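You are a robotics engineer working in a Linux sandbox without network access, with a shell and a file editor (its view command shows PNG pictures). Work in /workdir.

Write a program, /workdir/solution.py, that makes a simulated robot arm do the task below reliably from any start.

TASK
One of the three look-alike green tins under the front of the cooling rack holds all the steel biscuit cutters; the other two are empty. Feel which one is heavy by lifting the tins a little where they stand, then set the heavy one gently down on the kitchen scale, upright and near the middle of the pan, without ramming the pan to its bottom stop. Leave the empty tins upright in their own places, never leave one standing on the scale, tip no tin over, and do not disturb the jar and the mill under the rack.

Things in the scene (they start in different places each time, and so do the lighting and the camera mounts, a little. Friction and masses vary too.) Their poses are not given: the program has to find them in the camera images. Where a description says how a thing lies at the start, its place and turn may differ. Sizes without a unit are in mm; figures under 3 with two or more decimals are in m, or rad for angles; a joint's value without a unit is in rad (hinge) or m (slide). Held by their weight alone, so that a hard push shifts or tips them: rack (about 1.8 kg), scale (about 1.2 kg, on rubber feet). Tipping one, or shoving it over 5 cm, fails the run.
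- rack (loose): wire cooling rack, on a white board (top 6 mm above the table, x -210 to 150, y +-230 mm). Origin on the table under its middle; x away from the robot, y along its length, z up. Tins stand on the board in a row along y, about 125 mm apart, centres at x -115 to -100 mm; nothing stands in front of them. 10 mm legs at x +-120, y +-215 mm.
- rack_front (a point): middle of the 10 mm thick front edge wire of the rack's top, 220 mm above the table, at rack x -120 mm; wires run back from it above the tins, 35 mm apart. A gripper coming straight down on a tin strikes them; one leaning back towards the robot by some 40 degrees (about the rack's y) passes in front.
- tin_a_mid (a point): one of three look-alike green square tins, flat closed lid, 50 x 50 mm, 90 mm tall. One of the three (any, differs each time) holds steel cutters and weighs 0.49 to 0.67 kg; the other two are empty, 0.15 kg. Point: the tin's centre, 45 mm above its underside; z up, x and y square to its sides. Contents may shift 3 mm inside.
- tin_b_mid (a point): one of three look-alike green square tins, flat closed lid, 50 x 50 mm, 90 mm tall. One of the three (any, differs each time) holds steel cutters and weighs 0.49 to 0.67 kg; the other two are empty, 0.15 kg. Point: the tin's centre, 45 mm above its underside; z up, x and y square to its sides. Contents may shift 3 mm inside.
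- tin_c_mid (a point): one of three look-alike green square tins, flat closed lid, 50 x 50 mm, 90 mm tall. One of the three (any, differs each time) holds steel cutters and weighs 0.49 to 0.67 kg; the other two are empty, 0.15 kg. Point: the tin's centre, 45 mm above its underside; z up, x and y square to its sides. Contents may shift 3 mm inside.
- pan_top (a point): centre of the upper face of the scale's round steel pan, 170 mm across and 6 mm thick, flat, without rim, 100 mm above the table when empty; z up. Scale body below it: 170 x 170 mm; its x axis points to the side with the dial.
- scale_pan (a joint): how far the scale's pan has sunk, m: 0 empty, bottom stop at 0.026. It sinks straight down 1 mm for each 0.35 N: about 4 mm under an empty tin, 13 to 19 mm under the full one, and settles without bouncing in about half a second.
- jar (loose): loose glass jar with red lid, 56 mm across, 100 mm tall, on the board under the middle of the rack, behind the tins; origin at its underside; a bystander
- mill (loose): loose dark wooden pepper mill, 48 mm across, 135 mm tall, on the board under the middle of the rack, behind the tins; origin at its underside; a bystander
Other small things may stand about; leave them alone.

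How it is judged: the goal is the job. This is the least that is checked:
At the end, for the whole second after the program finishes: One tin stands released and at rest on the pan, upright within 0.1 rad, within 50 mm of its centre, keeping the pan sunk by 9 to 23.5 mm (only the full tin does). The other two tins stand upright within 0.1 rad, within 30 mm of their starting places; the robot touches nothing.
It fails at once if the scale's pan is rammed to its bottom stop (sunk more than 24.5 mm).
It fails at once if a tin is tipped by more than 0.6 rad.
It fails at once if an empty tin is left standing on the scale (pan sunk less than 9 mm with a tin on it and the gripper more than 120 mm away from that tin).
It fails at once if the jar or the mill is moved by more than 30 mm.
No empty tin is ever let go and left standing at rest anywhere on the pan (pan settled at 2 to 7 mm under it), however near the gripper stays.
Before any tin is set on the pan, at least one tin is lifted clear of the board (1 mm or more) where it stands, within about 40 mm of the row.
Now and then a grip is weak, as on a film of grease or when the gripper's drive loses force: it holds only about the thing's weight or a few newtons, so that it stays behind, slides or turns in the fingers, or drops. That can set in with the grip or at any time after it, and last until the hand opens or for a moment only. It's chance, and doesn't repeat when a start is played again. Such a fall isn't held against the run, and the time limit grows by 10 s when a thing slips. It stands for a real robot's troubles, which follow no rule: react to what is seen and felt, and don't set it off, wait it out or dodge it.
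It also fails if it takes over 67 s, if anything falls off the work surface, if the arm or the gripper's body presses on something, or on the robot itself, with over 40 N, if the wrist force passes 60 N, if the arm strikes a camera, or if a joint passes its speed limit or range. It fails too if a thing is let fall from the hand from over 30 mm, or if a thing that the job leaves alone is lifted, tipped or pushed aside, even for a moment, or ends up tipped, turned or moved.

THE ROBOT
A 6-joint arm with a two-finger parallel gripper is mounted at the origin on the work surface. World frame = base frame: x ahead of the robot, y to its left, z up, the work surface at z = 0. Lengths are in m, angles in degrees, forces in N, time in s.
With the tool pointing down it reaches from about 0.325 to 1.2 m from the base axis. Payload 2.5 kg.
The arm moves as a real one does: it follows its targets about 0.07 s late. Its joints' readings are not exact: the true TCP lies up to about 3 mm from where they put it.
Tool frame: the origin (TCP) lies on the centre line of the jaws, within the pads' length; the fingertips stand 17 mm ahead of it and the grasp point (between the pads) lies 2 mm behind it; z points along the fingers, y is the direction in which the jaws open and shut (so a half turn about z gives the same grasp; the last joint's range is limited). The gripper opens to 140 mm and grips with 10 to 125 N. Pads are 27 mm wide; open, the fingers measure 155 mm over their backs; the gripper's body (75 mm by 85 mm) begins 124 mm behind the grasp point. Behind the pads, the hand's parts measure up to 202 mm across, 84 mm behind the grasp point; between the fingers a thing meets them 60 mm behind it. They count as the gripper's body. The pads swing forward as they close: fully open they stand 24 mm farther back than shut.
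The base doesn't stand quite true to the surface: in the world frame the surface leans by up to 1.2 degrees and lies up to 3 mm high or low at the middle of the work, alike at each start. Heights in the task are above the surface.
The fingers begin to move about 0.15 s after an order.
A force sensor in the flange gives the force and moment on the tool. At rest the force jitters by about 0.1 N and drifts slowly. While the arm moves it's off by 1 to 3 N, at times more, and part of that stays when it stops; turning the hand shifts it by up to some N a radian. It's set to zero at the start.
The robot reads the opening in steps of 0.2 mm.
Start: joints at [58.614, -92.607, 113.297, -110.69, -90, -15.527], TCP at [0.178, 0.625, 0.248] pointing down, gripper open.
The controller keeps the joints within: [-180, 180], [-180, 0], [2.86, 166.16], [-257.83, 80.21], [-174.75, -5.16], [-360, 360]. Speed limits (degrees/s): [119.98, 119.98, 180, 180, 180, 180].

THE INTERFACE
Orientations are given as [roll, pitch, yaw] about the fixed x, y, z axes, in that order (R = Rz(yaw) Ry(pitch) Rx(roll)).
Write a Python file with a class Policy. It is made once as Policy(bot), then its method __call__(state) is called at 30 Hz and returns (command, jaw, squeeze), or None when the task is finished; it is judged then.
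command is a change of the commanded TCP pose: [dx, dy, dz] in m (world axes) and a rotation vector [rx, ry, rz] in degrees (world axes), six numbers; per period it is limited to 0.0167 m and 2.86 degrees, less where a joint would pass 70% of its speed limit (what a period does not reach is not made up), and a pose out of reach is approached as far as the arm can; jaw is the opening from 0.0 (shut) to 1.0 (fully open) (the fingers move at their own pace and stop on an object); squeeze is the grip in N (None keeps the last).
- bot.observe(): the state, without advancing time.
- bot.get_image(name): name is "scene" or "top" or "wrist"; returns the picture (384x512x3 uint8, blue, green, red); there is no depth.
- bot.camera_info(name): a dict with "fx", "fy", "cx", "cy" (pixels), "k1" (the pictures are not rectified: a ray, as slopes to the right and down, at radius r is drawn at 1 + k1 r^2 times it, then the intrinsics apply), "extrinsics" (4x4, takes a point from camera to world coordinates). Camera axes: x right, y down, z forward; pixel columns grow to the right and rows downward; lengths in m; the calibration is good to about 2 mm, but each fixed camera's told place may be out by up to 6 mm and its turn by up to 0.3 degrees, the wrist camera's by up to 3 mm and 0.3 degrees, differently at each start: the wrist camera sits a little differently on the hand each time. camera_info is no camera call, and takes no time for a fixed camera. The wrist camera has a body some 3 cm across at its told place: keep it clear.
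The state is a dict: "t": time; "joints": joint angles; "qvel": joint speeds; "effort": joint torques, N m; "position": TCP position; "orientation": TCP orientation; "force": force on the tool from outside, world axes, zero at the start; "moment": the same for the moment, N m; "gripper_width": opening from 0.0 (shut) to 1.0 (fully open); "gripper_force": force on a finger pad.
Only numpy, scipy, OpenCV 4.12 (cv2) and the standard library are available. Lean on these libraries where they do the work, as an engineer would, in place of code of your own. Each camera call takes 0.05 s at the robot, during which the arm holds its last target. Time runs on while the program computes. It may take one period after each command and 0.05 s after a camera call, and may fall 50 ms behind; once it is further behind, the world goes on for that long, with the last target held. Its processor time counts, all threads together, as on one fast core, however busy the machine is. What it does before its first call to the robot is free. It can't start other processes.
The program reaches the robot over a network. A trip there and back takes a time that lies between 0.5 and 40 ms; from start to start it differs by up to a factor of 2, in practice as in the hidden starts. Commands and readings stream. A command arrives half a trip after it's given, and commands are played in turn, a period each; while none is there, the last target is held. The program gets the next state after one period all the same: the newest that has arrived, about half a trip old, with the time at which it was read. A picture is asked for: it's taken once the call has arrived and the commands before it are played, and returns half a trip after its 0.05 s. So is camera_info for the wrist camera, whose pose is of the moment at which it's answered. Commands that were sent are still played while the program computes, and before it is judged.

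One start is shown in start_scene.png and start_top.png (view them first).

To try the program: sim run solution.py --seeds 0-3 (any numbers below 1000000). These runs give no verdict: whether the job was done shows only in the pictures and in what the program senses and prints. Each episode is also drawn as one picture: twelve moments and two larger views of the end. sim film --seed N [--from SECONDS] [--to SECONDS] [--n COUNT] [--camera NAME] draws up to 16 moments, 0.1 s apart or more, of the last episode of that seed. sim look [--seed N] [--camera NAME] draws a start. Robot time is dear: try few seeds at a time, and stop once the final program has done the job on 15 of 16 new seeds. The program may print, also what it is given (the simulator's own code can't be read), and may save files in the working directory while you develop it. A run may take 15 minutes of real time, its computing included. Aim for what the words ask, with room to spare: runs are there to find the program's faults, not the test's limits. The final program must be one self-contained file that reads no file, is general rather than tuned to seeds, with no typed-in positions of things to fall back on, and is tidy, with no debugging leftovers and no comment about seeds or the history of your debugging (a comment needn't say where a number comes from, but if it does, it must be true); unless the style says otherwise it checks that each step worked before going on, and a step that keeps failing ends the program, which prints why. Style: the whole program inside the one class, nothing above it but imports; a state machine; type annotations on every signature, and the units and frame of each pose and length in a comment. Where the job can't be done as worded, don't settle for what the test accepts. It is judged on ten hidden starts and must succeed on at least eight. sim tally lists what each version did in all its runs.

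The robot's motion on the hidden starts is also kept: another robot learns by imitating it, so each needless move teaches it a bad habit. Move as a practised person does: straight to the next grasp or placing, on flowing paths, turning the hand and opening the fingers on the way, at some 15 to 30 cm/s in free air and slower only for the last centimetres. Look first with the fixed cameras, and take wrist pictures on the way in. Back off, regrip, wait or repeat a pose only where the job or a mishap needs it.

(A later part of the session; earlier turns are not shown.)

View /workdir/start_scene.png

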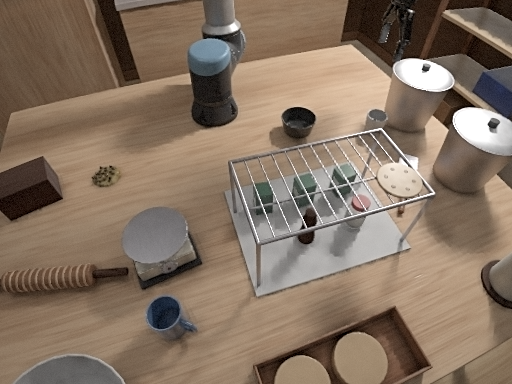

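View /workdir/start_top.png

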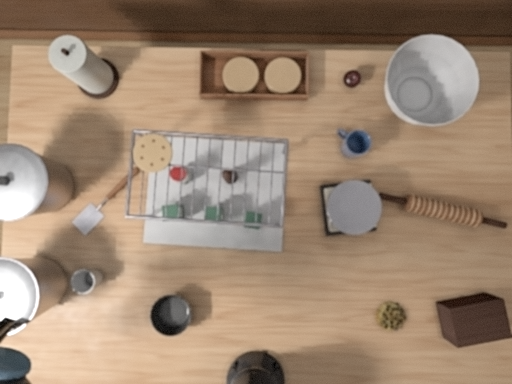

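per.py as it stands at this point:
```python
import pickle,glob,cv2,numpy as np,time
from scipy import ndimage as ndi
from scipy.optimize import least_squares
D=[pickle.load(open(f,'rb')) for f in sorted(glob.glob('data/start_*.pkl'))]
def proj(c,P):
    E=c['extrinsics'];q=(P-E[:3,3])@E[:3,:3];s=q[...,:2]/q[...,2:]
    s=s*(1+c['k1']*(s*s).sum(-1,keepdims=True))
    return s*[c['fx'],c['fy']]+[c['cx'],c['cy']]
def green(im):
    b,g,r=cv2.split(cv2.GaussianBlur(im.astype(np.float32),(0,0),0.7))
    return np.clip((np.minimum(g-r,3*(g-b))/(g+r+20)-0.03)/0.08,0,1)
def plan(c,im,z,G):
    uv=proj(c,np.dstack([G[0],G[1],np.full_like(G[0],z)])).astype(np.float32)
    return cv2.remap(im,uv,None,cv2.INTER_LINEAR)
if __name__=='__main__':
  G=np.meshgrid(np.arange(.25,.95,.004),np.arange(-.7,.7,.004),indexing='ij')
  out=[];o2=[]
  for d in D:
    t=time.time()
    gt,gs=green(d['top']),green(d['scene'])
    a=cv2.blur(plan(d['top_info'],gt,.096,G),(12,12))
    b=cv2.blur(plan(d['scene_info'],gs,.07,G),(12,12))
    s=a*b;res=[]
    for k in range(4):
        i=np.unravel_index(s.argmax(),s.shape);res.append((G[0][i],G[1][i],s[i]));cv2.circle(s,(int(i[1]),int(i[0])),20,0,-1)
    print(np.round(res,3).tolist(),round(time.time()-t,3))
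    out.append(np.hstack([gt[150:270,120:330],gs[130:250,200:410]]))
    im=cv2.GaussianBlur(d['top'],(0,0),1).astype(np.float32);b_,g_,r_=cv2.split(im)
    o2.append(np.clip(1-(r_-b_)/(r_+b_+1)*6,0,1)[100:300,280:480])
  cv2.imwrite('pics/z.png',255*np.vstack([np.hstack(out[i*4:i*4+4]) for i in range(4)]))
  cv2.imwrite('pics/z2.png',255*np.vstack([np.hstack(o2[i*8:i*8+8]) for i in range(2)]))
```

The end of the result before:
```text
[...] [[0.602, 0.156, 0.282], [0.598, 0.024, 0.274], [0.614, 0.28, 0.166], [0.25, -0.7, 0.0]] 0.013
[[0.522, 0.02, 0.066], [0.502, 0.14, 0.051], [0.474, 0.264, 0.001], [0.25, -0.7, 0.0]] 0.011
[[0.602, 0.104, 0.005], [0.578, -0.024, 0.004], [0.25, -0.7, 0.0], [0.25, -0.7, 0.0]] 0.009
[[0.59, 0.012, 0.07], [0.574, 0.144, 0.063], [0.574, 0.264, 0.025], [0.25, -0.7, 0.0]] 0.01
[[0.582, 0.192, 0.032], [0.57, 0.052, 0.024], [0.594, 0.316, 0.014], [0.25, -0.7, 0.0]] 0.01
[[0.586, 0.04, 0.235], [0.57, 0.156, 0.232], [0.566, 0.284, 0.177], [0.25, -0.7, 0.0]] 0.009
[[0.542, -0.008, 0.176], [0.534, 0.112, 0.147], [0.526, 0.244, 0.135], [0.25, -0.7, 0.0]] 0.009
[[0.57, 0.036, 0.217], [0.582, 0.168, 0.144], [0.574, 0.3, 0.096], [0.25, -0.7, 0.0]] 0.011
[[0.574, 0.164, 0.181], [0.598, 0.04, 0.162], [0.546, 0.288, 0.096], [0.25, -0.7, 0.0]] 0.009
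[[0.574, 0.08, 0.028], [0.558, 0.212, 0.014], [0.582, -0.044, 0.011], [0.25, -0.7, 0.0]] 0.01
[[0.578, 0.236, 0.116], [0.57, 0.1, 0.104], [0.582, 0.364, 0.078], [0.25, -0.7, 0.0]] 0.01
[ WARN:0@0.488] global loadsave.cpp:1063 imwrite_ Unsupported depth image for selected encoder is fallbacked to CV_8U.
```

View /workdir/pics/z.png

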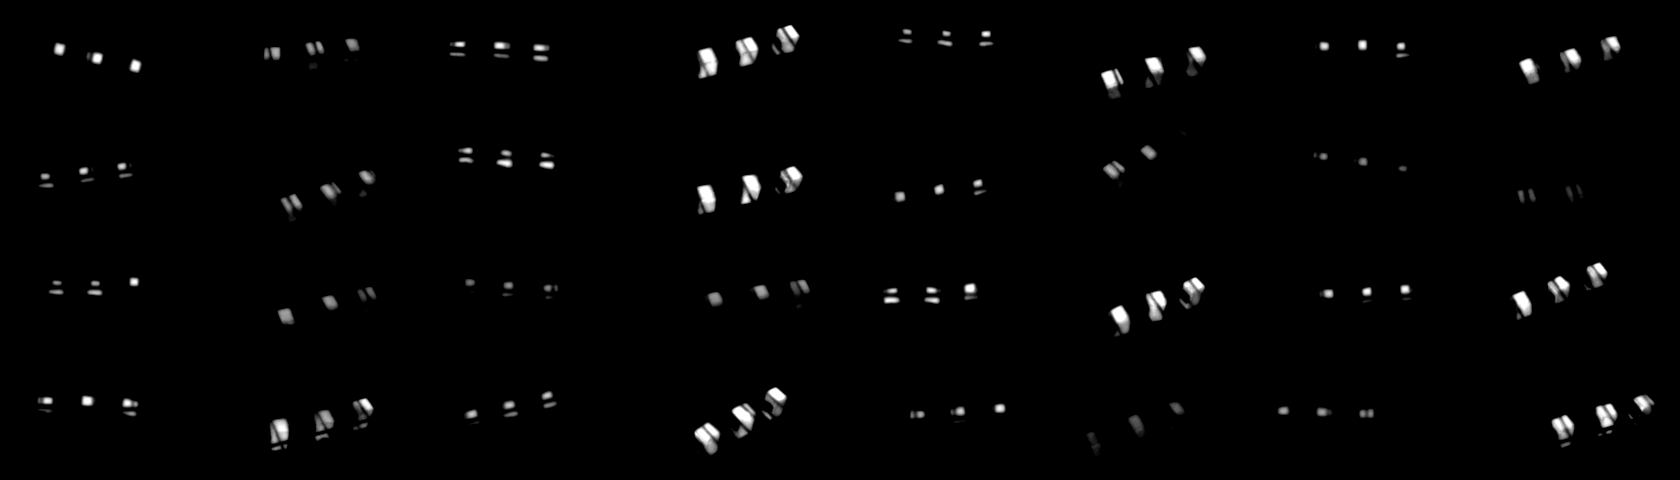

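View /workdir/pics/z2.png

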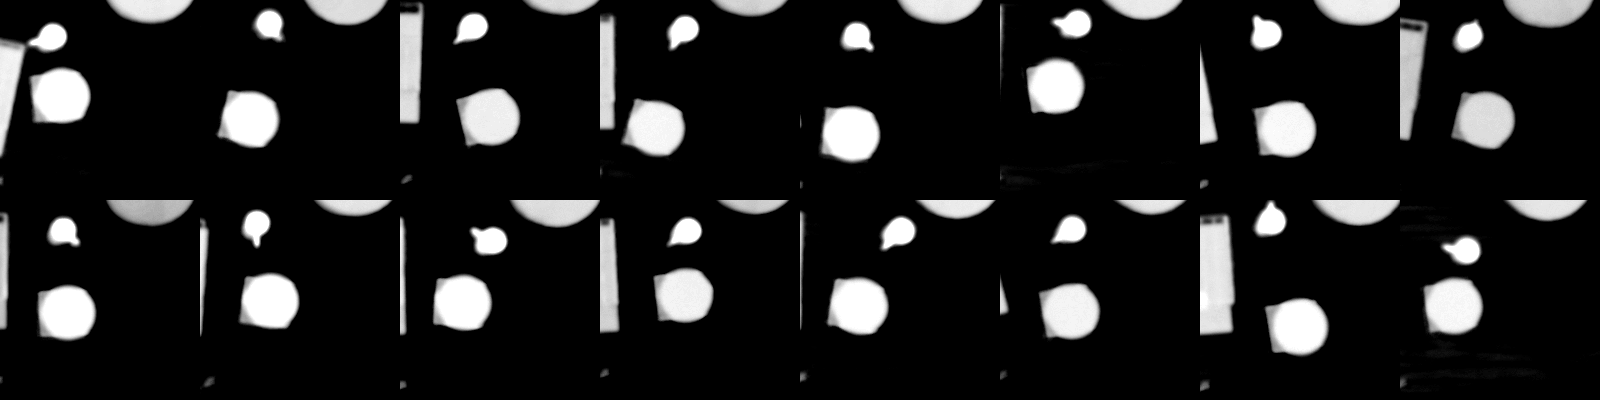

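```bash
cd /workdir; cat > kin.py <<'E'
import numpy as np
from scipy.spatial.transform import Rotation as R
from scipy.optimize import least_squares
d=[.1807,0,0,.17415,.11985,.11655+.226];a=[0,-.6127,-.57155,0,0,0];al=[np.pi/2,0,0,np.pi/2,-np.pi/2,0]
def fk(q,all=False):
    T=np.diag([-1.,-1,1,1]);L=[]
    for i in range(6):
        c,s,ca,sa=np.cos(q[i]),np.sin(q[i]),np.cos(al[i]),np.sin(al[i])
        T=T@np.array([[c,-s*ca,s*sa,a[i]*c],[s,c*ca,-c*sa,a[i]*s],[0,sa,ca,d[i]],[0,0,0,1]]);L.append(T)
    return L if all else T
q0=np.radians([58.614,-92.607,113.297,-110.69,-90,-15.527])
T0=fk(q0);Roff=T0[:3,:3].T@R.from_euler('xyz',[180,0,74.1408],degrees=True).as_matrix()
def hand(yaw,lean): return R.from_euler('xyz',[180,-lean,yaw],degrees=True)
def ik(p,r,q=np.radians([0,-90,140,-170,-90,0])):
    def f(q):
        T=fk(q);return np.r_[T[:3,3]-p,.3*(R.from_matrix(T[:3,:3]@Roff)*r.inv()).as_rotvec()]
    return least_squares(f,q).x
if __name__=='__main__':
  print(T0.round(3),Roff.round(2),hand(0,40).as_matrix().round(2))
  for lean in (33,40):
    for p,yaw in [((.51,.0,.065),-20),((.51,.0,.065),0),((.52,0,.065),20),((.55,-.03,.065),0),((.47,.26,.065),20),((.43,.0,.08),0),((.43,.0,.14),0),((.43,-.1,.14),0),((.43,-.1,.14),-20),((.43,-.1,.2),-20),((.48,-.33,.15),0),((.48,-.33,.15),-35)]:
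        q=ik(p,hand(yaw,lean));L=fk(q,True)
        print(lean,p,yaw,np.degrees(q).round(0),L[2][:3,3].round(2),L[3][:3,3].round(2),L[4][:3,3].round(2))
E
python3 kin.py
```

```text
[[ 0.962 -0.273 -0.     0.178]
 [-0.273 -0.962  0.     0.626]
 [-0.    -0.    -1.     0.248]
 [ 0.     0.     0.     1.   ]] [[ 0.  1.  0.]
 [-1.  0.  0.]
 [ 0. -0.  1.]] [[ 0.77 -0.    0.64]
 [-0.   -1.   -0.  ]
 [ 0.64  0.   -0.77]]
33 (0.51, 0.0, 0.065) -20 [ -20.  -98.  159. -184.  -90.    0.] [ 0.18 -0.07  0.29] [0.24 0.1  0.29] [0.33 0.06 0.35]
33 (0.51, 0.0, 0.065) 0 [ -33. -103.  161. -176.  -73.  -28.] [ 0.14 -0.09  0.29] [0.23 0.06 0.29] [ 0.32 -0.    0.35]
33 (0.52, 0, 0.065) 20 [ -40. -104.  158. -161.  -62.  -56.] [ 0.15 -0.12  0.32] [0.26 0.01 0.32] [ 0.34 -0.06  0.35]
33 (0.55, -0.03, 0.065) 0 [ -33.  -97.  157. -178.  -73.  -29.] [ 0.18 -0.12  0.3 ] [0.28 0.03 0.3 ] [ 0.36 -0.03  0.35]
33 (0.47, 0.26, 0.065) 20 [   4.  -96.  158. -183.  -81.  -13.] [0.21 0.02 0.29] [0.19 0.19 0.29] [0.29 0.2  0.35]
33 (0.43, 0.0, 0.08) 0 [ -46. -133.  166. -147.  -67.  -41.] [ 0.04 -0.04  0.32] [0.17 0.08 0.32] [0.24 0.   0.37]
33 (0.43, 0.0, 0.14) 0 [ -46. -142.  160. -133.  -67.  -41.] [ 0.04 -0.04  0.38] [0.17 0.08 0.38] [0.24 0.   0.43]
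33 (0.43, -0.1, 0.14) 0 [ -64. -138.  158. -126.  -61.  -60.] [ 0.04 -0.07  0.39] [0.19 0.   0.39] [ 0.24 -0.1   0.43]
33 (0.43, -0.1, 0.14) -20 [ -51. -135.  160. -145.  -74.  -26.] [ 0.05 -0.07  0.37] [0.19 0.04 0.37] [ 0.25 -0.04  0.43]
33 (0.43, -0.1, 0.2) -20 [ -51. -140.  155. -134.  -74.  -26.] [ 0.05 -0.07  0.43] [0.19 0.04 0.43] [ 0.25 -0.04  0.49]
33 (0.48, -0.33, 0.15) 0 [ -72. -105.  144. -141.  -59.  -68.] [ 0.09 -0.27  0.41] [ 0.26 -0.22  0.41] [ 0.29 -0.33  0.44]
33 (0.48, -0.33, 0.15) -35 [ -60. -105.  149. -164.  -77.  -22.] [ 0.12 -0.22  0.38] [ 0.28 -0.13  0.38] [ 0.33 -0.22  0.44]
40 (0.51, 0.0, 0.065) -20 [ -20.  -91.  163. -202.  -90.    0.] [ 0.16 -0.06  0.25] [0.22 0.11 0.25] [0.3  0.08 0.33]
40 (0.51, 0.0, 0.065) 0 [ -37.  -99.  166. -191.  -67.  -30.] [ 0.11 -0.08  0.26] [0.21 0.06 0.26] [0.29 0.   0.33]
40 (0.52, 0, 0.065) 20 [ -46. -103.  162. -167.  -54.  -60.] [ 0.11 -0.11  0.29] [0.23 0.01 0.29] [ 0.31 -0.08  0.33]
40 (0.55, -0.03, 0.065) 0 [ -37.  -92.  161. -192.  -67.  -30.] [ 0.15 -0.11  0.26] [0.25 0.03 0.26] [ 0.33 -0.03  0.33]
40 (0.47, 0.26, 0.065) 20 [   2.  -91.  162. -200.  -79.  -14.] [0.18 0.01 0.25] [0.17 0.18 0.25] [0.26 0.18 0.33]
40 (0.43, 0.0, 0.08) 0 [ -56. -149.  170. -136.  -58.  -49.] [ 0.   -0.01  0.29] [0.15 0.09 0.29] [0.21 0.   0.34]
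40 (0.43, 0.0, 0.14) 0 [ -56. -155.  164. -124.  -58.  -49.] [ 0.   -0.01  0.35] [0.15 0.09 0.35] [0.21 0.   0.4 ]
40 (0.43, -0.1, 0.14) 0 [ -74. -148.  161. -116.  -52.  -69.] [ 0.01 -0.04  0.38] [0.18 0.01 0.38] [ 0.21 -0.1   0.4 ]
40 (0.43, -0.1, 0.14) -20 [ -57. -143.  165. -146.  -67.  -30.] [ 0.02 -0.04  0.34] [0.17 0.06 0.34] [ 0.22 -0.02  0.4 ]
40 (0.43, -0.1, 0.2) -20 [ -57. -148.  159. -135.  -67.  -30.] [ 0.02 -0.04  0.4 ] [0.17 0.06 0.4 ] [ 0.22 -0.02  0.46]
40 (0.48, -0.33, 0.15) 0 [ -76. -105.  147. -143.  -51.  -72.] [ 0.06 -0.26  0.39] [ 0.23 -0.22  0.39] [ 0.26 -0.33  0.41]
40 (0.48, -0.33, 0.15) -35 [ -63. -104.  154. -176.  -72.  -22.] [ 0.1  -0.2   0.34] [ 0.26 -0.12  0.34] [ 0.3  -0.2   0.41]
```

```bash
cd /workdir; cat > per2.py <<'E'
from per import *
st=.003
G=np.meshgrid(np.arange(.25,.95,st),np.arange(-.7,.7,st),indexing='ij')
k=np.mgrid[-32:33,-32:33]*st;rr=np.hypot(*k);ang=np.arctan2(k[0],k[1])
ring=np.exp(-.5*((rr-.085)/.002)**2);ring/=ring.sum()
def exg(im):
    b,g,r=cv2.split(cv2.GaussianBlur(im.astype(np.float32),(0,0),0.7))
    return (2*g-r-b)/(r+g+b+30), (g-r)/(r+g+b+30)
out=[];o2=[]
for d in D:
    t=time.time();S=[];M=[];gs=[]
    for n in ('top','scene'):
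        im=cv2.GaussianBlur(plan(d[n+'_info'],d[n],.1,G).astype(np.float32),(0,0),1)
        gx,gy=cv2.Sobel(im,-1,1,0),cv2.Sobel(im,-1,0,1)
        tr=(gx*gx+gy*gy).sum(2)+2000
        S.append(cv2.filter2D((gx*gx-gy*gy).sum(2)/tr,-1,ring*np.cos(2*ang))+cv2.filter2D((2*gx*gy).sum(2)/tr,-1,ring*np.sin(2*ang)))
        e,gr=exg(d[n]);e=e-np.median(e[::4,::4]);g=np.clip(e/.12-.25,0,1)*(gr>-.02);gs.append(g)
        M.append(cv2.blur(plan(d[n+'_info'],g.astype(np.float32),.096 if n=='top' else .07,G),(17,17)))
    s=np.minimum(*[cv2.dilate(x,np.ones((7,7))) for x in S]);res=[]
    i=np.unravel_index(s.argmax(),s.shape);m=np.hypot(G[0]-G[0][i],G[1]-G[1][i])<.025
    for x in S:
        j=np.unravel_index((x*m).argmax(),s.shape);res.append((G[0][j],G[1][j],x[j]))
    print('pan',np.round(res,3).tolist(),'2nd',(s*(np.hypot(G[0]-G[0][i],G[1]-G[1][i])>.04)).max().round(2),end=' ')
    s=np.sqrt(np.maximum(M[0]*M[1],0));res=[]
    for kk in range(4):
        i=np.unravel_index(s.argmax(),s.shape);res.append((G[0][i],G[1][i],s[i]));cv2.circle(s,(int(i[1]),int(i[0])),25,0,-1)
    print(np.round(res,3).tolist(),round(time.time()-t,3))
    out.append(np.hstack([gs[0][150:270,120:330],gs[1][130:250,200:410]]))
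cv2.imwrite('pics/z.png',(255*np.vstack([np.hstack(out[i*4:i*4+4]) for i in range(4)])).astype(np.uint8))
E
python3 per2.py
```

View /workdir/pics/z.png

```text
pan [[0.592, -0.265, 0.692], [0.592, -0.265, 0.675]] 2nd 0.3 [[0.511, 0.008, 0.278], [0.535, 0.134, 0.268], [0.562, 0.248, 0.228], [0.598, 0.182, 0.007]] 0.071
pan [[0.523, -0.238, 0.571], [0.535, -0.247, 0.6]] 2nd 0.29 [[0.568, 0.035, 0.354], [0.574, 0.158, 0.353], [0.574, 0.293, 0.292], [0.616, 0.23, 0.001]] 0.059
pan [[0.517, -0.316, 0.646], [0.514, -0.316, 0.672]] 2nd 0.3 [[0.595, 0.002, 0.294], [0.595, 0.125, 0.27], [0.604, 0.254, 0.2], [0.25, -0.7, 0.0]] 0.059
pan [[0.469, -0.256, 0.58], [0.472, -0.25, 0.696]] 2nd 0.31 [[0.556, 0.107, 0.265], [0.55, -0.019, 0.253], [0.55, 0.233, 0.209], [0.25, -0.7, 0.0]] 0.059
pan [[0.478, -0.238, 0.637], [0.475, -0.241, 0.685]] 2nd 0.32 [[0.586, 0.032, 0.221], [0.577, 0.158, 0.203], [0.559, 0.284, 0.175], [0.628, 0.101, 0.001]] 0.06
pan [[0.61, -0.256, 0.576], [0.613, -0.262, 0.626]] 2nd 0.31 [[0.601, 0.155, 0.345], [0.595, 0.02, 0.325], [0.613, 0.281, 0.267], [0.25, -0.7, 0.0]] 0.062
pan [[0.499, -0.319, 0.624], [0.496, -0.319, 0.638]] 2nd 0.31 [[0.52, 0.017, 0.214], [0.499, 0.137, 0.185], [0.472, 0.263, 0.079], [0.526, 0.209, 0.0]] 0.063
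pan [[0.535, -0.343, 0.567], [0.538, -0.343, 0.672]] 2nd 0.35 [[0.601, 0.101, 0.13], [0.577, -0.028, 0.116], [0.616, 0.221, 0.076], [0.25, -0.7, 0.0]] 0.063
pan [[0.538, -0.283, 0.649], [0.55, -0.283, 0.647]] 2nd 0.27 [[0.574, 0.137, 0.26], [0.589, 0.008, 0.244], [0.574, 0.26, 0.207], [0.526, 0.197, 0.0]] 0.06
pan [[0.565, -0.259, 0.614], [0.571, -0.259, 0.696]] 2nd 0.33 [[0.58, 0.191, 0.151], [0.565, 0.05, 0.144], [0.595, 0.314, 0.117], [0.25, -0.7, 0.0]] 0.061
pan [[0.586, -0.253, 0.651], [0.58, -0.256, 0.653]] 2nd 0.32 [[0.571, 0.152, 0.394], [0.583, 0.035, 0.379], [0.562, 0.284, 0.337], [0.619, 0.233, 0.0]] 0.061
pan [[0.562, -0.319, 0.645], [0.571, -0.322, 0.641]] 2nd 0.26 [[0.538, -0.013, 0.339], [0.529, 0.11, 0.321], [0.526, 0.242, 0.302], [0.25, -0.7, 0.0]] 0.06
pan [[0.547, -0.238, 0.711], [0.559, -0.247, 0.664]] 2nd 0.27 [[0.568, 0.032, 0.345], [0.58, 0.164, 0.29], [0.571, 0.299, 0.263], [0.25, -0.7, 0.0]] 0.059
pan [[0.526, -0.277, 0.74], [0.52, -0.283, 0.649]] 2nd 0.3 [[0.568, 0.161, 0.324], [0.595, 0.038, 0.321], [0.541, 0.284, 0.257], [0.25, -0.7, 0.0]] 0.06
pan [[0.511, -0.352, 0.616], [0.514, -0.349, 0.585]] 2nd 0.32 [[0.571, 0.08, 0.154], [0.583, -0.046, 0.13], [0.559, 0.209, 0.121], [0.25, -0.7, 0.0]] 0.059
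pan [[0.562, -0.241, 0.73], [0.568, -0.235, 0.524]] 2nd 0.31 [[0.565, 0.098, 0.192], [0.574, 0.236, 0.19], [0.58, 0.365, 0.166], [0.25, -0.7, 0.0]] 0.058
```

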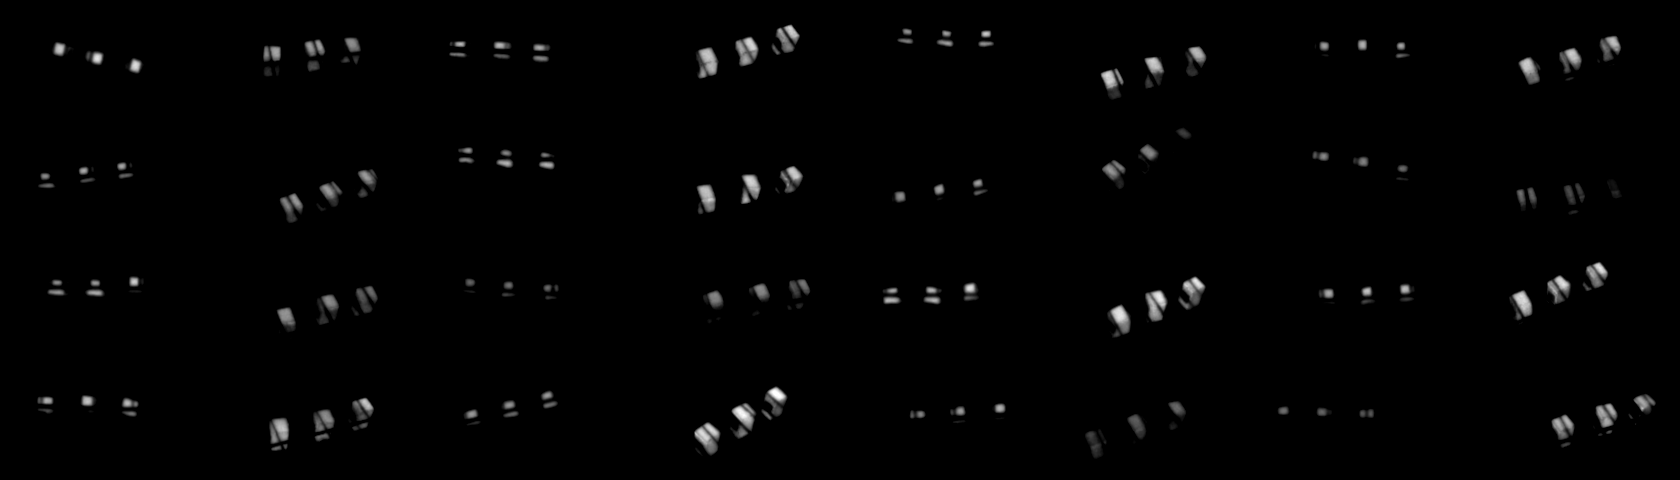

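```bash
cd /workdir; cat > explore.py <<'E'
import numpy as np, cv2, pickle, glob
from scipy.spatial.transform import Rotation as R
def proj(c,P):
    E=c['extrinsics'];q=(P-E[:3,3])@E[:3,:3];s=q[...,:2]/q[...,2:]
    s=s*(1+c['k1']*(s*s).sum(-1,keepdims=True))
    return s*[c['fx'],c['fy']]+[c['cx'],c['cy']]
class Policy:
    def __init__(s, bot):
        s.bot=bot; s.g=s.run(); s.log=[]; s.pics=[]; s.jaw=1.; s.tag=''
    def __call__(s, st):
        s.st=st
        c=next(s.g,None)
        s.log.append((s.tag,st,s.p.copy()))
        if c is None:
            k=len(glob.glob('/workdir/data/ex_*.pkl'))
            pickle.dump((s.log,s.pics),open(f'/workdir/data/ex_{k:02d}.pkl','wb'));return None
        return c,s.jaw,40
    def go(s,p,r,T,tag):
        s.tag=tag;p0,r0=s.p,s.r;rv=(r*r0.inv()).as_rotvec();n=int(T*30)
        for i in range(1,n+1):
            u=i/n;u=u*u*(3-2*u);q=p0+(p-p0)*u;rr=R.from_rotvec(rv*u)*r0
            c=np.r_[q-s.p,(rr*s.r.inv()).as_rotvec(degrees=True)];s.p,s.r=q,rr;yield c
    def pic(s):
        t0=s.bot.observe()['t'];im=s.bot.get_image('wrist');t1=s.bot.observe()['t'];c=s.bot.camera_info('wrist');st=s.bot.observe()
        print(s.tag,t0,t1,st['t']);s.pics.append((s.tag,im,c,st))
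    def run(s):
        s.p=s.st['position'].copy();s.r=R.from_euler('xyz',s.st['orientation'],degrees=True)
        G=np.meshgrid(np.arange(.25,.95,.003),np.arange(-.7,.7,.003),indexing='ij');M=1
        for n,z in(('top',.096),('scene',.07)):
            b,g,r=cv2.split(cv2.GaussianBlur(s.bot.get_image(n).astype(np.float32),(0,0),.7));e=(2*g-r-b)/(r+g+b+30);e-=np.median(e)
            uv=proj(s.bot.camera_info(n),np.dstack([*G,np.full_like(G[0],z)])).astype(np.float32)
            M=M*cv2.blur(cv2.remap(np.clip(e/.12-.25,0,1),uv,None,1),(17,17))
        T=[]
        for k in range(3):
            i=np.unravel_index(M.argmax(),M.shape);T.append([G[0][i],G[1][i],.063]);cv2.circle(M,(int(i[1]),int(i[0])),25,0,-1)
        T=np.array(sorted(T,key=lambda t:-t[1]));d=T[0]-T[2];yaw=np.degrees(np.arctan2(-d[0],d[1]));print(T,yaw)
        r=R.from_euler('xyz',[180,-37,yaw],degrees=True);z=r.as_matrix()[:,2]
        for k in range(3):
            s.jaw=.65
            yield from s.go(T[k]-.09*z,r,2.4 if k==0 else 1,'transit');s.pic()
            yield from s.go(s.p,r,.2,'wait');s.pic()
            yield from s.go(T[k],r,1,'in');s.pic();s.jaw=0
            yield from s.go(s.p,r,1.3,'close');s.pic()
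            yield from s.go(T[k]+[0,0,.012],r,.5,'lift')
            yield from s.go(s.p,r,.7,'hold');s.pic()
            yield from s.go(T[k],r,.5,'down');s.jaw=.65
            yield from s.go(s.p,r,.8,'open')
            yield from s.go(T[k]-.09*z,r,.8,'out')
E
sim run explore.py --seeds 1-1; cat > plot.py <<'E'
import numpy as np,cv2
def plot(t,series,tags,fn,W=1900,H=230):
    out=[]
    for name,Y in series:
        Y=np.array(Y).reshape(len(t),-1);im=np.full((H,W,3),255,np.uint8);lo,hi=Y.min(),Y.max()+1e-9
        X=(60+(t-t[0])/(t[-1]-t[0])*(W-70)).astype(int)
        for i in range(1,len(t)):
            if tags[i]!=tags[i-1]:
                cv2.line(im,(X[i],0),(X[i],H),(210,210,210));cv2.putText(im,tags[i][:7],(X[i],10+12*(i%2)),0,.38,(0,0,0))
        for v in np.linspace(lo,hi,6):
            y=int(H-15-(v-lo)/(hi-lo)*(H-40));cv2.line(im,(60,y),(W,y),(230,230,230));cv2.putText(im,f'{v:.3g}',(0,y),0,.4,(0,0,0))
        for s in range(int(t[0])+1,int(t[-1])+1): cv2.putText(im,str(s),(int(60+(s-t[0])/(t[-1]-t[0])*(W-70)),H-2),0,.35,(0,0,0))
        for j in range(Y.shape[1]):
            cv2.polylines(im,[np.c_[X,(H-15-(Y[:,j]-lo)/(hi-lo)*(H-40)).astype(int)]],False,[(0,0,255),(0,160,0),(255,0,0),(0,0,0),(200,0,200),(0,200,200)][j],1,cv2.LINE_AA)
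        cv2.putText(im,name,(65,40),0,.6,(0,0,0));out.append(im)
    cv2.imwrite(fn,np.vstack(out))
E
cat > v.py <<'E'
import pickle,glob,numpy as np,cv2
from plot import plot
L,P=pickle.load(open(sorted(glob.glob('data/ex_*'))[-1],'rb'))
t=np.array([l[1]['t'] for l in L]);g=lambda k:np.array([l[1][k] for l in L])
plot(t,[(k,g(k)) for k in('force','moment','gripper_width','gripper_force')]+[('err',np.clip(g('position')-[l[2] for l in L],-.004,.004))],[l[0] for l in L],'pics/z.png')
I=[p[1] for p in P];cv2.imwrite('pics/z2.png',np.vstack([np.hstack(I[i*5+1:i*5+5]) for i in range(3)]))
E
python3 v.py
```

View /workdir/pics/z.png

View /workdir/pics/z2.png

```text
seed 1: ran (24.53 s)
  peaks (forces smoothed over 0.04 s; joint_speed as a share of its limit): {'wrist_N': 9.27, 'joint_speed': 0.38}
  printed:
    [[0.574 0.293 0.063]
     [0.574 0.158 0.063]
     [0.568 0.035 0.063]] -1.3322198538696388
    transit 2.525 2.5917 2.6167
    wait 2.8167 2.8833 2.9
    in 3.9 3.9667 3.9833
    close 5.2833 5.35 5.375
    hold 6.575 6.6417 6.6583
    transit 9.7583 9.825 9.8417
    wait 10.0417 10.1083 10.125
    in 11.125 11.2 11.2167
    close 12.5167 12.5833 12.6
    hold 13.8 13.8667 13.8833
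    transit 16.9833 17.0583 17.075
    wait 17.275 17.3417 17.3583
    in 18.3583 18.425 18.4417
    close 19.7417 19.8083 19.8333
    hold 21.0333 21.1 21.1167
seed 1 drawn, picture: /workdir/pics/film_17_1.png
1 run
```

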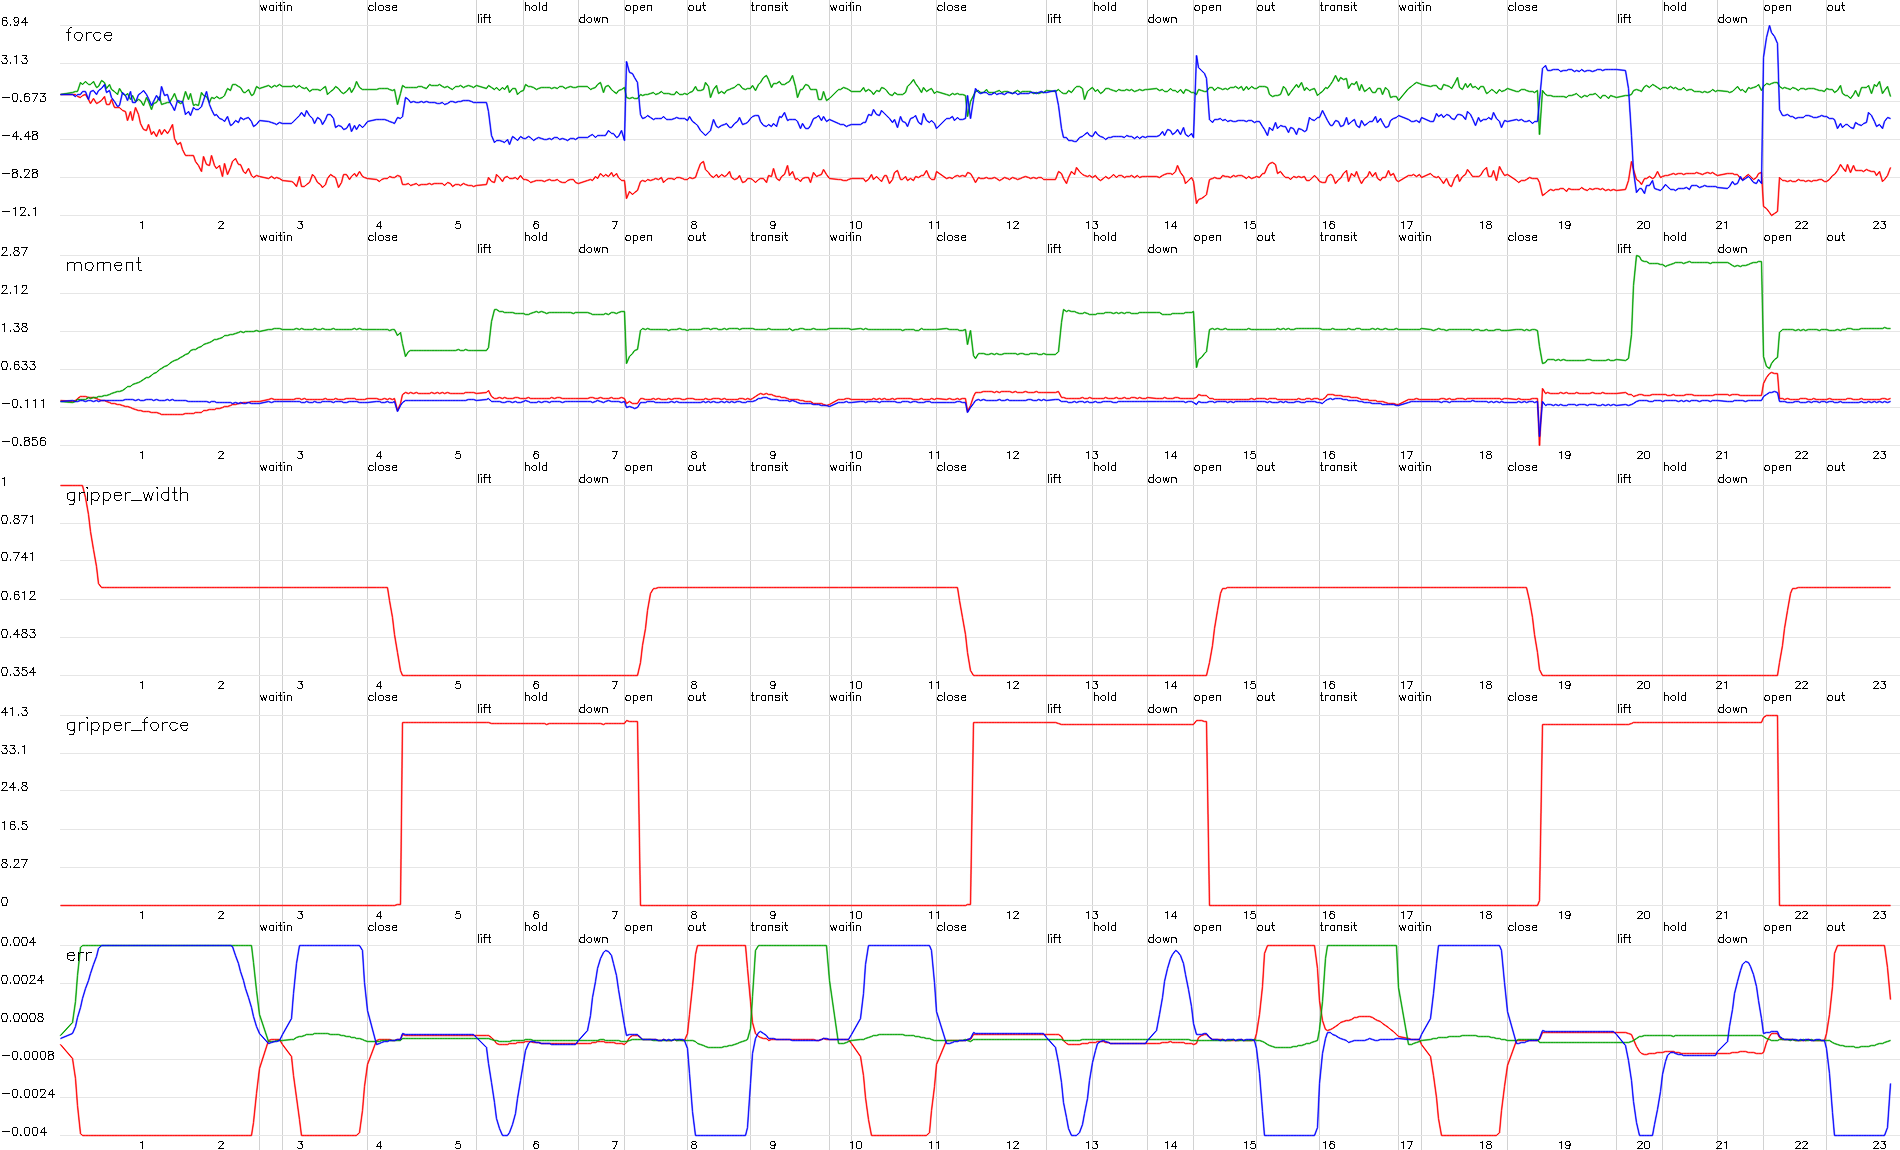

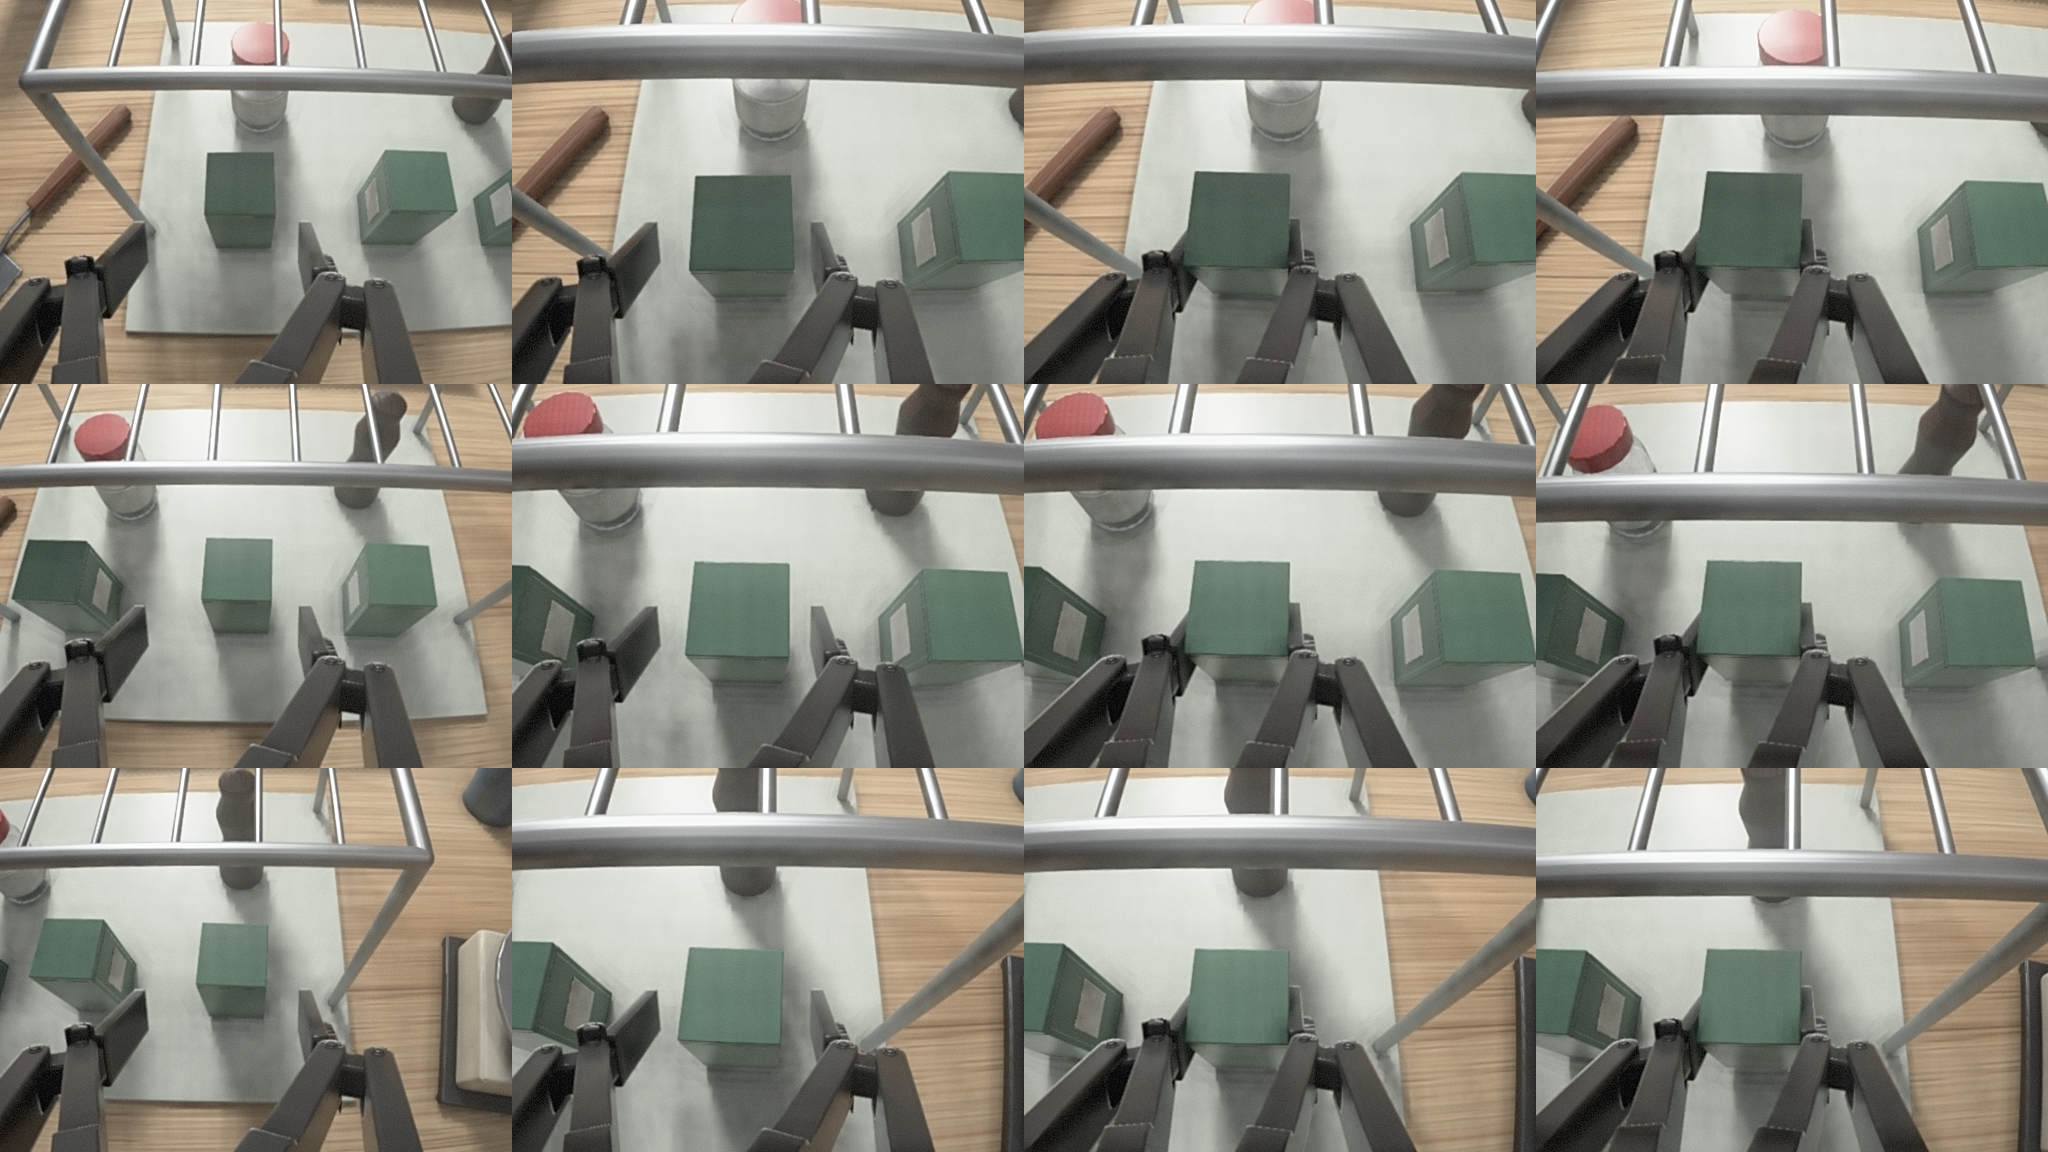

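```bash
cd /workdir; cat > fit.py <<'E'
from per import *
from scipy.spatial.transform import Rotation as R
L,P=pickle.load(open('data/ex_00.pkl','rb'))
prev=None;seg=[]
for l in L:
    if l[0]!=prev: seg.append([l[0],[]]);prev=l[0]
    seg[-1][1].append(np.r_[l[1]['force'],l[1]['moment']])
for n,v in seg:
    if n in('wait','hold','in','open'): print(n,np.mean(v[-5:],0).round(3),np.std(v[-5:],0).round(3))
C=np.array([[x,y,z] for x in(-.025,.025) for y in(-.025,.025) for z in(-.045,.045)])
def place(p,Q):
    c,s=np.cos(p[3]),np.sin(p[3]);return Q@np.array([[c,s,0],[-s,c,0],[0,0,1]])+p[:3]
def fit(im,cam,p0):
    b,g,r=cv2.split(cv2.GaussianBlur(im.astype(np.float32),(0,0),1));e=(2*g-r-b)/(r+g+b+30)
    p=p0.copy()
    for reach in(22,10,4,4):
        h=cv2.convexHull(proj(cam,place(p,C)).astype(np.float32),returnPoints=False)[:,0]
        A,B=C[h],C[np.roll(h,-1)];u=np.linspace(.12,.88,12)[None,:,None]
        Q=(A[:,None]*(1-u)+B[:,None]*u).reshape(-1,3);uv=proj(cam,place(p,Q))
        t=np.repeat(proj(cam,place(p,B))-proj(cam,place(p,A)),12,0);n=np.c_[t[:,1],-t[:,0]]/np.linalg.norm(t,axis=1)[:,None]
        s=np.arange(-reach-1,reach+1.1,.5)
        pr=cv2.remap(e,(uv[:,None]+n[:,None]*s[:,None]).astype(np.float32),None,1,borderValue=np.nan)
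        dr=np.nan_to_num(pr[:,:-4]-pr[:,4:]);k=dr.argmax(1);ok=dr.max(1)>.025
        tg=uv+n*s[2:-2][k][:,None]
        f=lambda q:np.r_[((proj(cam,place(q,Q[ok]))-tg[ok])*n[ok]).sum(1),(q-p0)/[.02,.02,.005,.3]]
        o=least_squares(f,p,loss='cauchy',f_scale=reach/5,x_scale=[1,1,1,20],max_nfev=8);p=o.x
    return p,(abs(o.fun[:-4])<1.5).sum(),len(Q),tg[ok]
T=np.array([[.574,.293,.051,0],[.574,.158,.051,0],[.568,.035,.051,0]]);I=[]
for j,(tag,im,cam,st) in enumerate(P):
    v=im.copy();k=j//5
    for kk in (k,k+1):
        if kk>2: continue
        t=time.time();p,n,N,tg=fit(im,cam,T[kk]);print(j,tag,kk,(p*[1e3,1e3,1e3,57.3]).round(1),n,N,round(time.time()-t,3))
        for q in tg: cv2.circle(v,tuple(q.round().astype(int).tolist()),1,(0,0,255),-1)
        for q in proj(cam,place(p,C)): cv2.circle(v,tuple(q.round().astype(int).tolist()),2,(0,255,255),-1)
    I.append(v)
cv2.imwrite('pics/z2.png',np.vstack([np.hstack([I[i*5+j] for j in (0,2,3,4)]) for i in range(3)]))
E
python3 fit.py
```

View /workdir/pics/z2.png

```text
wait [-8.381  0.866 -2.855  0.042  1.42  -0.009] [0.076 0.099 0.08  0.003 0.007 0.003]
in [-8.092  0.708 -3.25   0.044  1.41  -0.012] [0.252 0.281 0.166 0.004 0.006 0.008]
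hold [-8.654e+00  6.780e-01 -4.503e+00  5.600e-02  1.734e+00 -4.000e-03] [0.147 0.066 0.065 0.002 0.009 0.003]
open [-8.443  0.046 -2.399  0.048  1.408 -0.022] [0.093 0.101 0.053 0.005 0.006 0.008]
wait [-8.586  0.549 -3.049  0.04   1.42  -0.016] [0.048 0.07  0.11  0.008 0.002 0.007]
in [-8.218  0.431 -2.597  0.044  1.405 -0.013] [0.346 0.229 0.363 0.005 0.004 0.006]
hold [-8.232e+00  3.980e-01 -4.334e+00  6.200e-02  1.729e+00 -8.000e-03] [0.086 0.082 0.081 0.009 0.006 0.004]
open [-8.311e+00  6.010e-01 -2.683e+00  4.400e-02  1.412e+00 -8.000e-03] [0.089 0.161 0.074 0.008 0.004 0.005]
wait [-8.112  0.905 -2.687  0.04   1.408 -0.009] [0.075 0.224 0.094 0.007 0.004 0.011]
in [-7.858  0.293 -2.603  0.048  1.396 -0.014] [0.47  0.149 0.473 0.004 0.005 0.003]
hold [-7.917e+00  2.920e-01 -9.227e+00  1.220e-01  2.712e+00  9.000e-03] [0.072 0.093 0.039 0.003 0.005 0.004]
open [-8.601  0.431 -2.222  0.038  1.401 -0.011] [0.063 0.113 0.076 0.008 0.003 0.005]
0 transit 0 [580.1 286.1  49.5  -0.9] 20 72 0.014
0 transit 1 [577.8 152.5  51.3  -2.5] 24 72 0.01
1 wait 0 [ 5.790e+02  2.868e+02  5.020e+01 -5.000e-01] 23 72 0.009
1 wait 1 [577.7 153.   51.3  -2.6] 24 72 0.009
2 in 0 [ 5.787e+02  2.864e+02  5.210e+01 -4.000e-01] 27 72 0.009
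2 in 1 [579.7 178.5  51.3  -2.8] 5 72 0.011
3 close 0 [580.8 294.6  52.3  -3.3] 26 72 0.011
3 close 1 [579.9 181.3  50.6  -2.5] 4 72 0.011
4 hold 0 [580.3 294.4  64.4  -3. ] 29 72 0.011
4 hold 1 [588.5 134.1  27.4  -3.1] 15 72 0.01
5 transit 1 [579.2 152.3  46.9  -2.2] 29 72 0.01
5 transit 2 [569.9  33.   51.1  -3.3] 22 72 0.01
6 wait 1 [579.5 154.   46.7  -2.2] 29 72 0.01
6 wait 2 [570.   34.7  51.   -3.2] 22 72 0.009
7 in 1 [578.3 153.3  49.2  -2.3] 36 72 0.01
7 in 2 [578.9  20.4  31.4  -3.5] 25 72 0.012
8 close 1 [578.6 159.4  51.7  -2.5] 40 72 0.011
8 close 2 [580.   17.5  28.2  -3.7] 25 72 0.013
9 hold 1 [578.5 159.4  62.5  -2.5] 38 72 0.012
9 hold 2 [576.7  23.1  35.2  -3.5] 26 72 0.012
10 transit 2 [571.1  32.5  49.1  -3.3] 23 72 0.009
11 wait 2 [572.4  34.2  47.1  -3.4] 29 72 0.01
12 in 2 [570.8  33.5  49.9  -3.5] 32 72 0.01
13 close 2 [569.9  35.9  52.3  -2.6] 38 72 0.011
14 hold 2 [569.3  36.4  62.4  -2.7] 37 72 0.011
```

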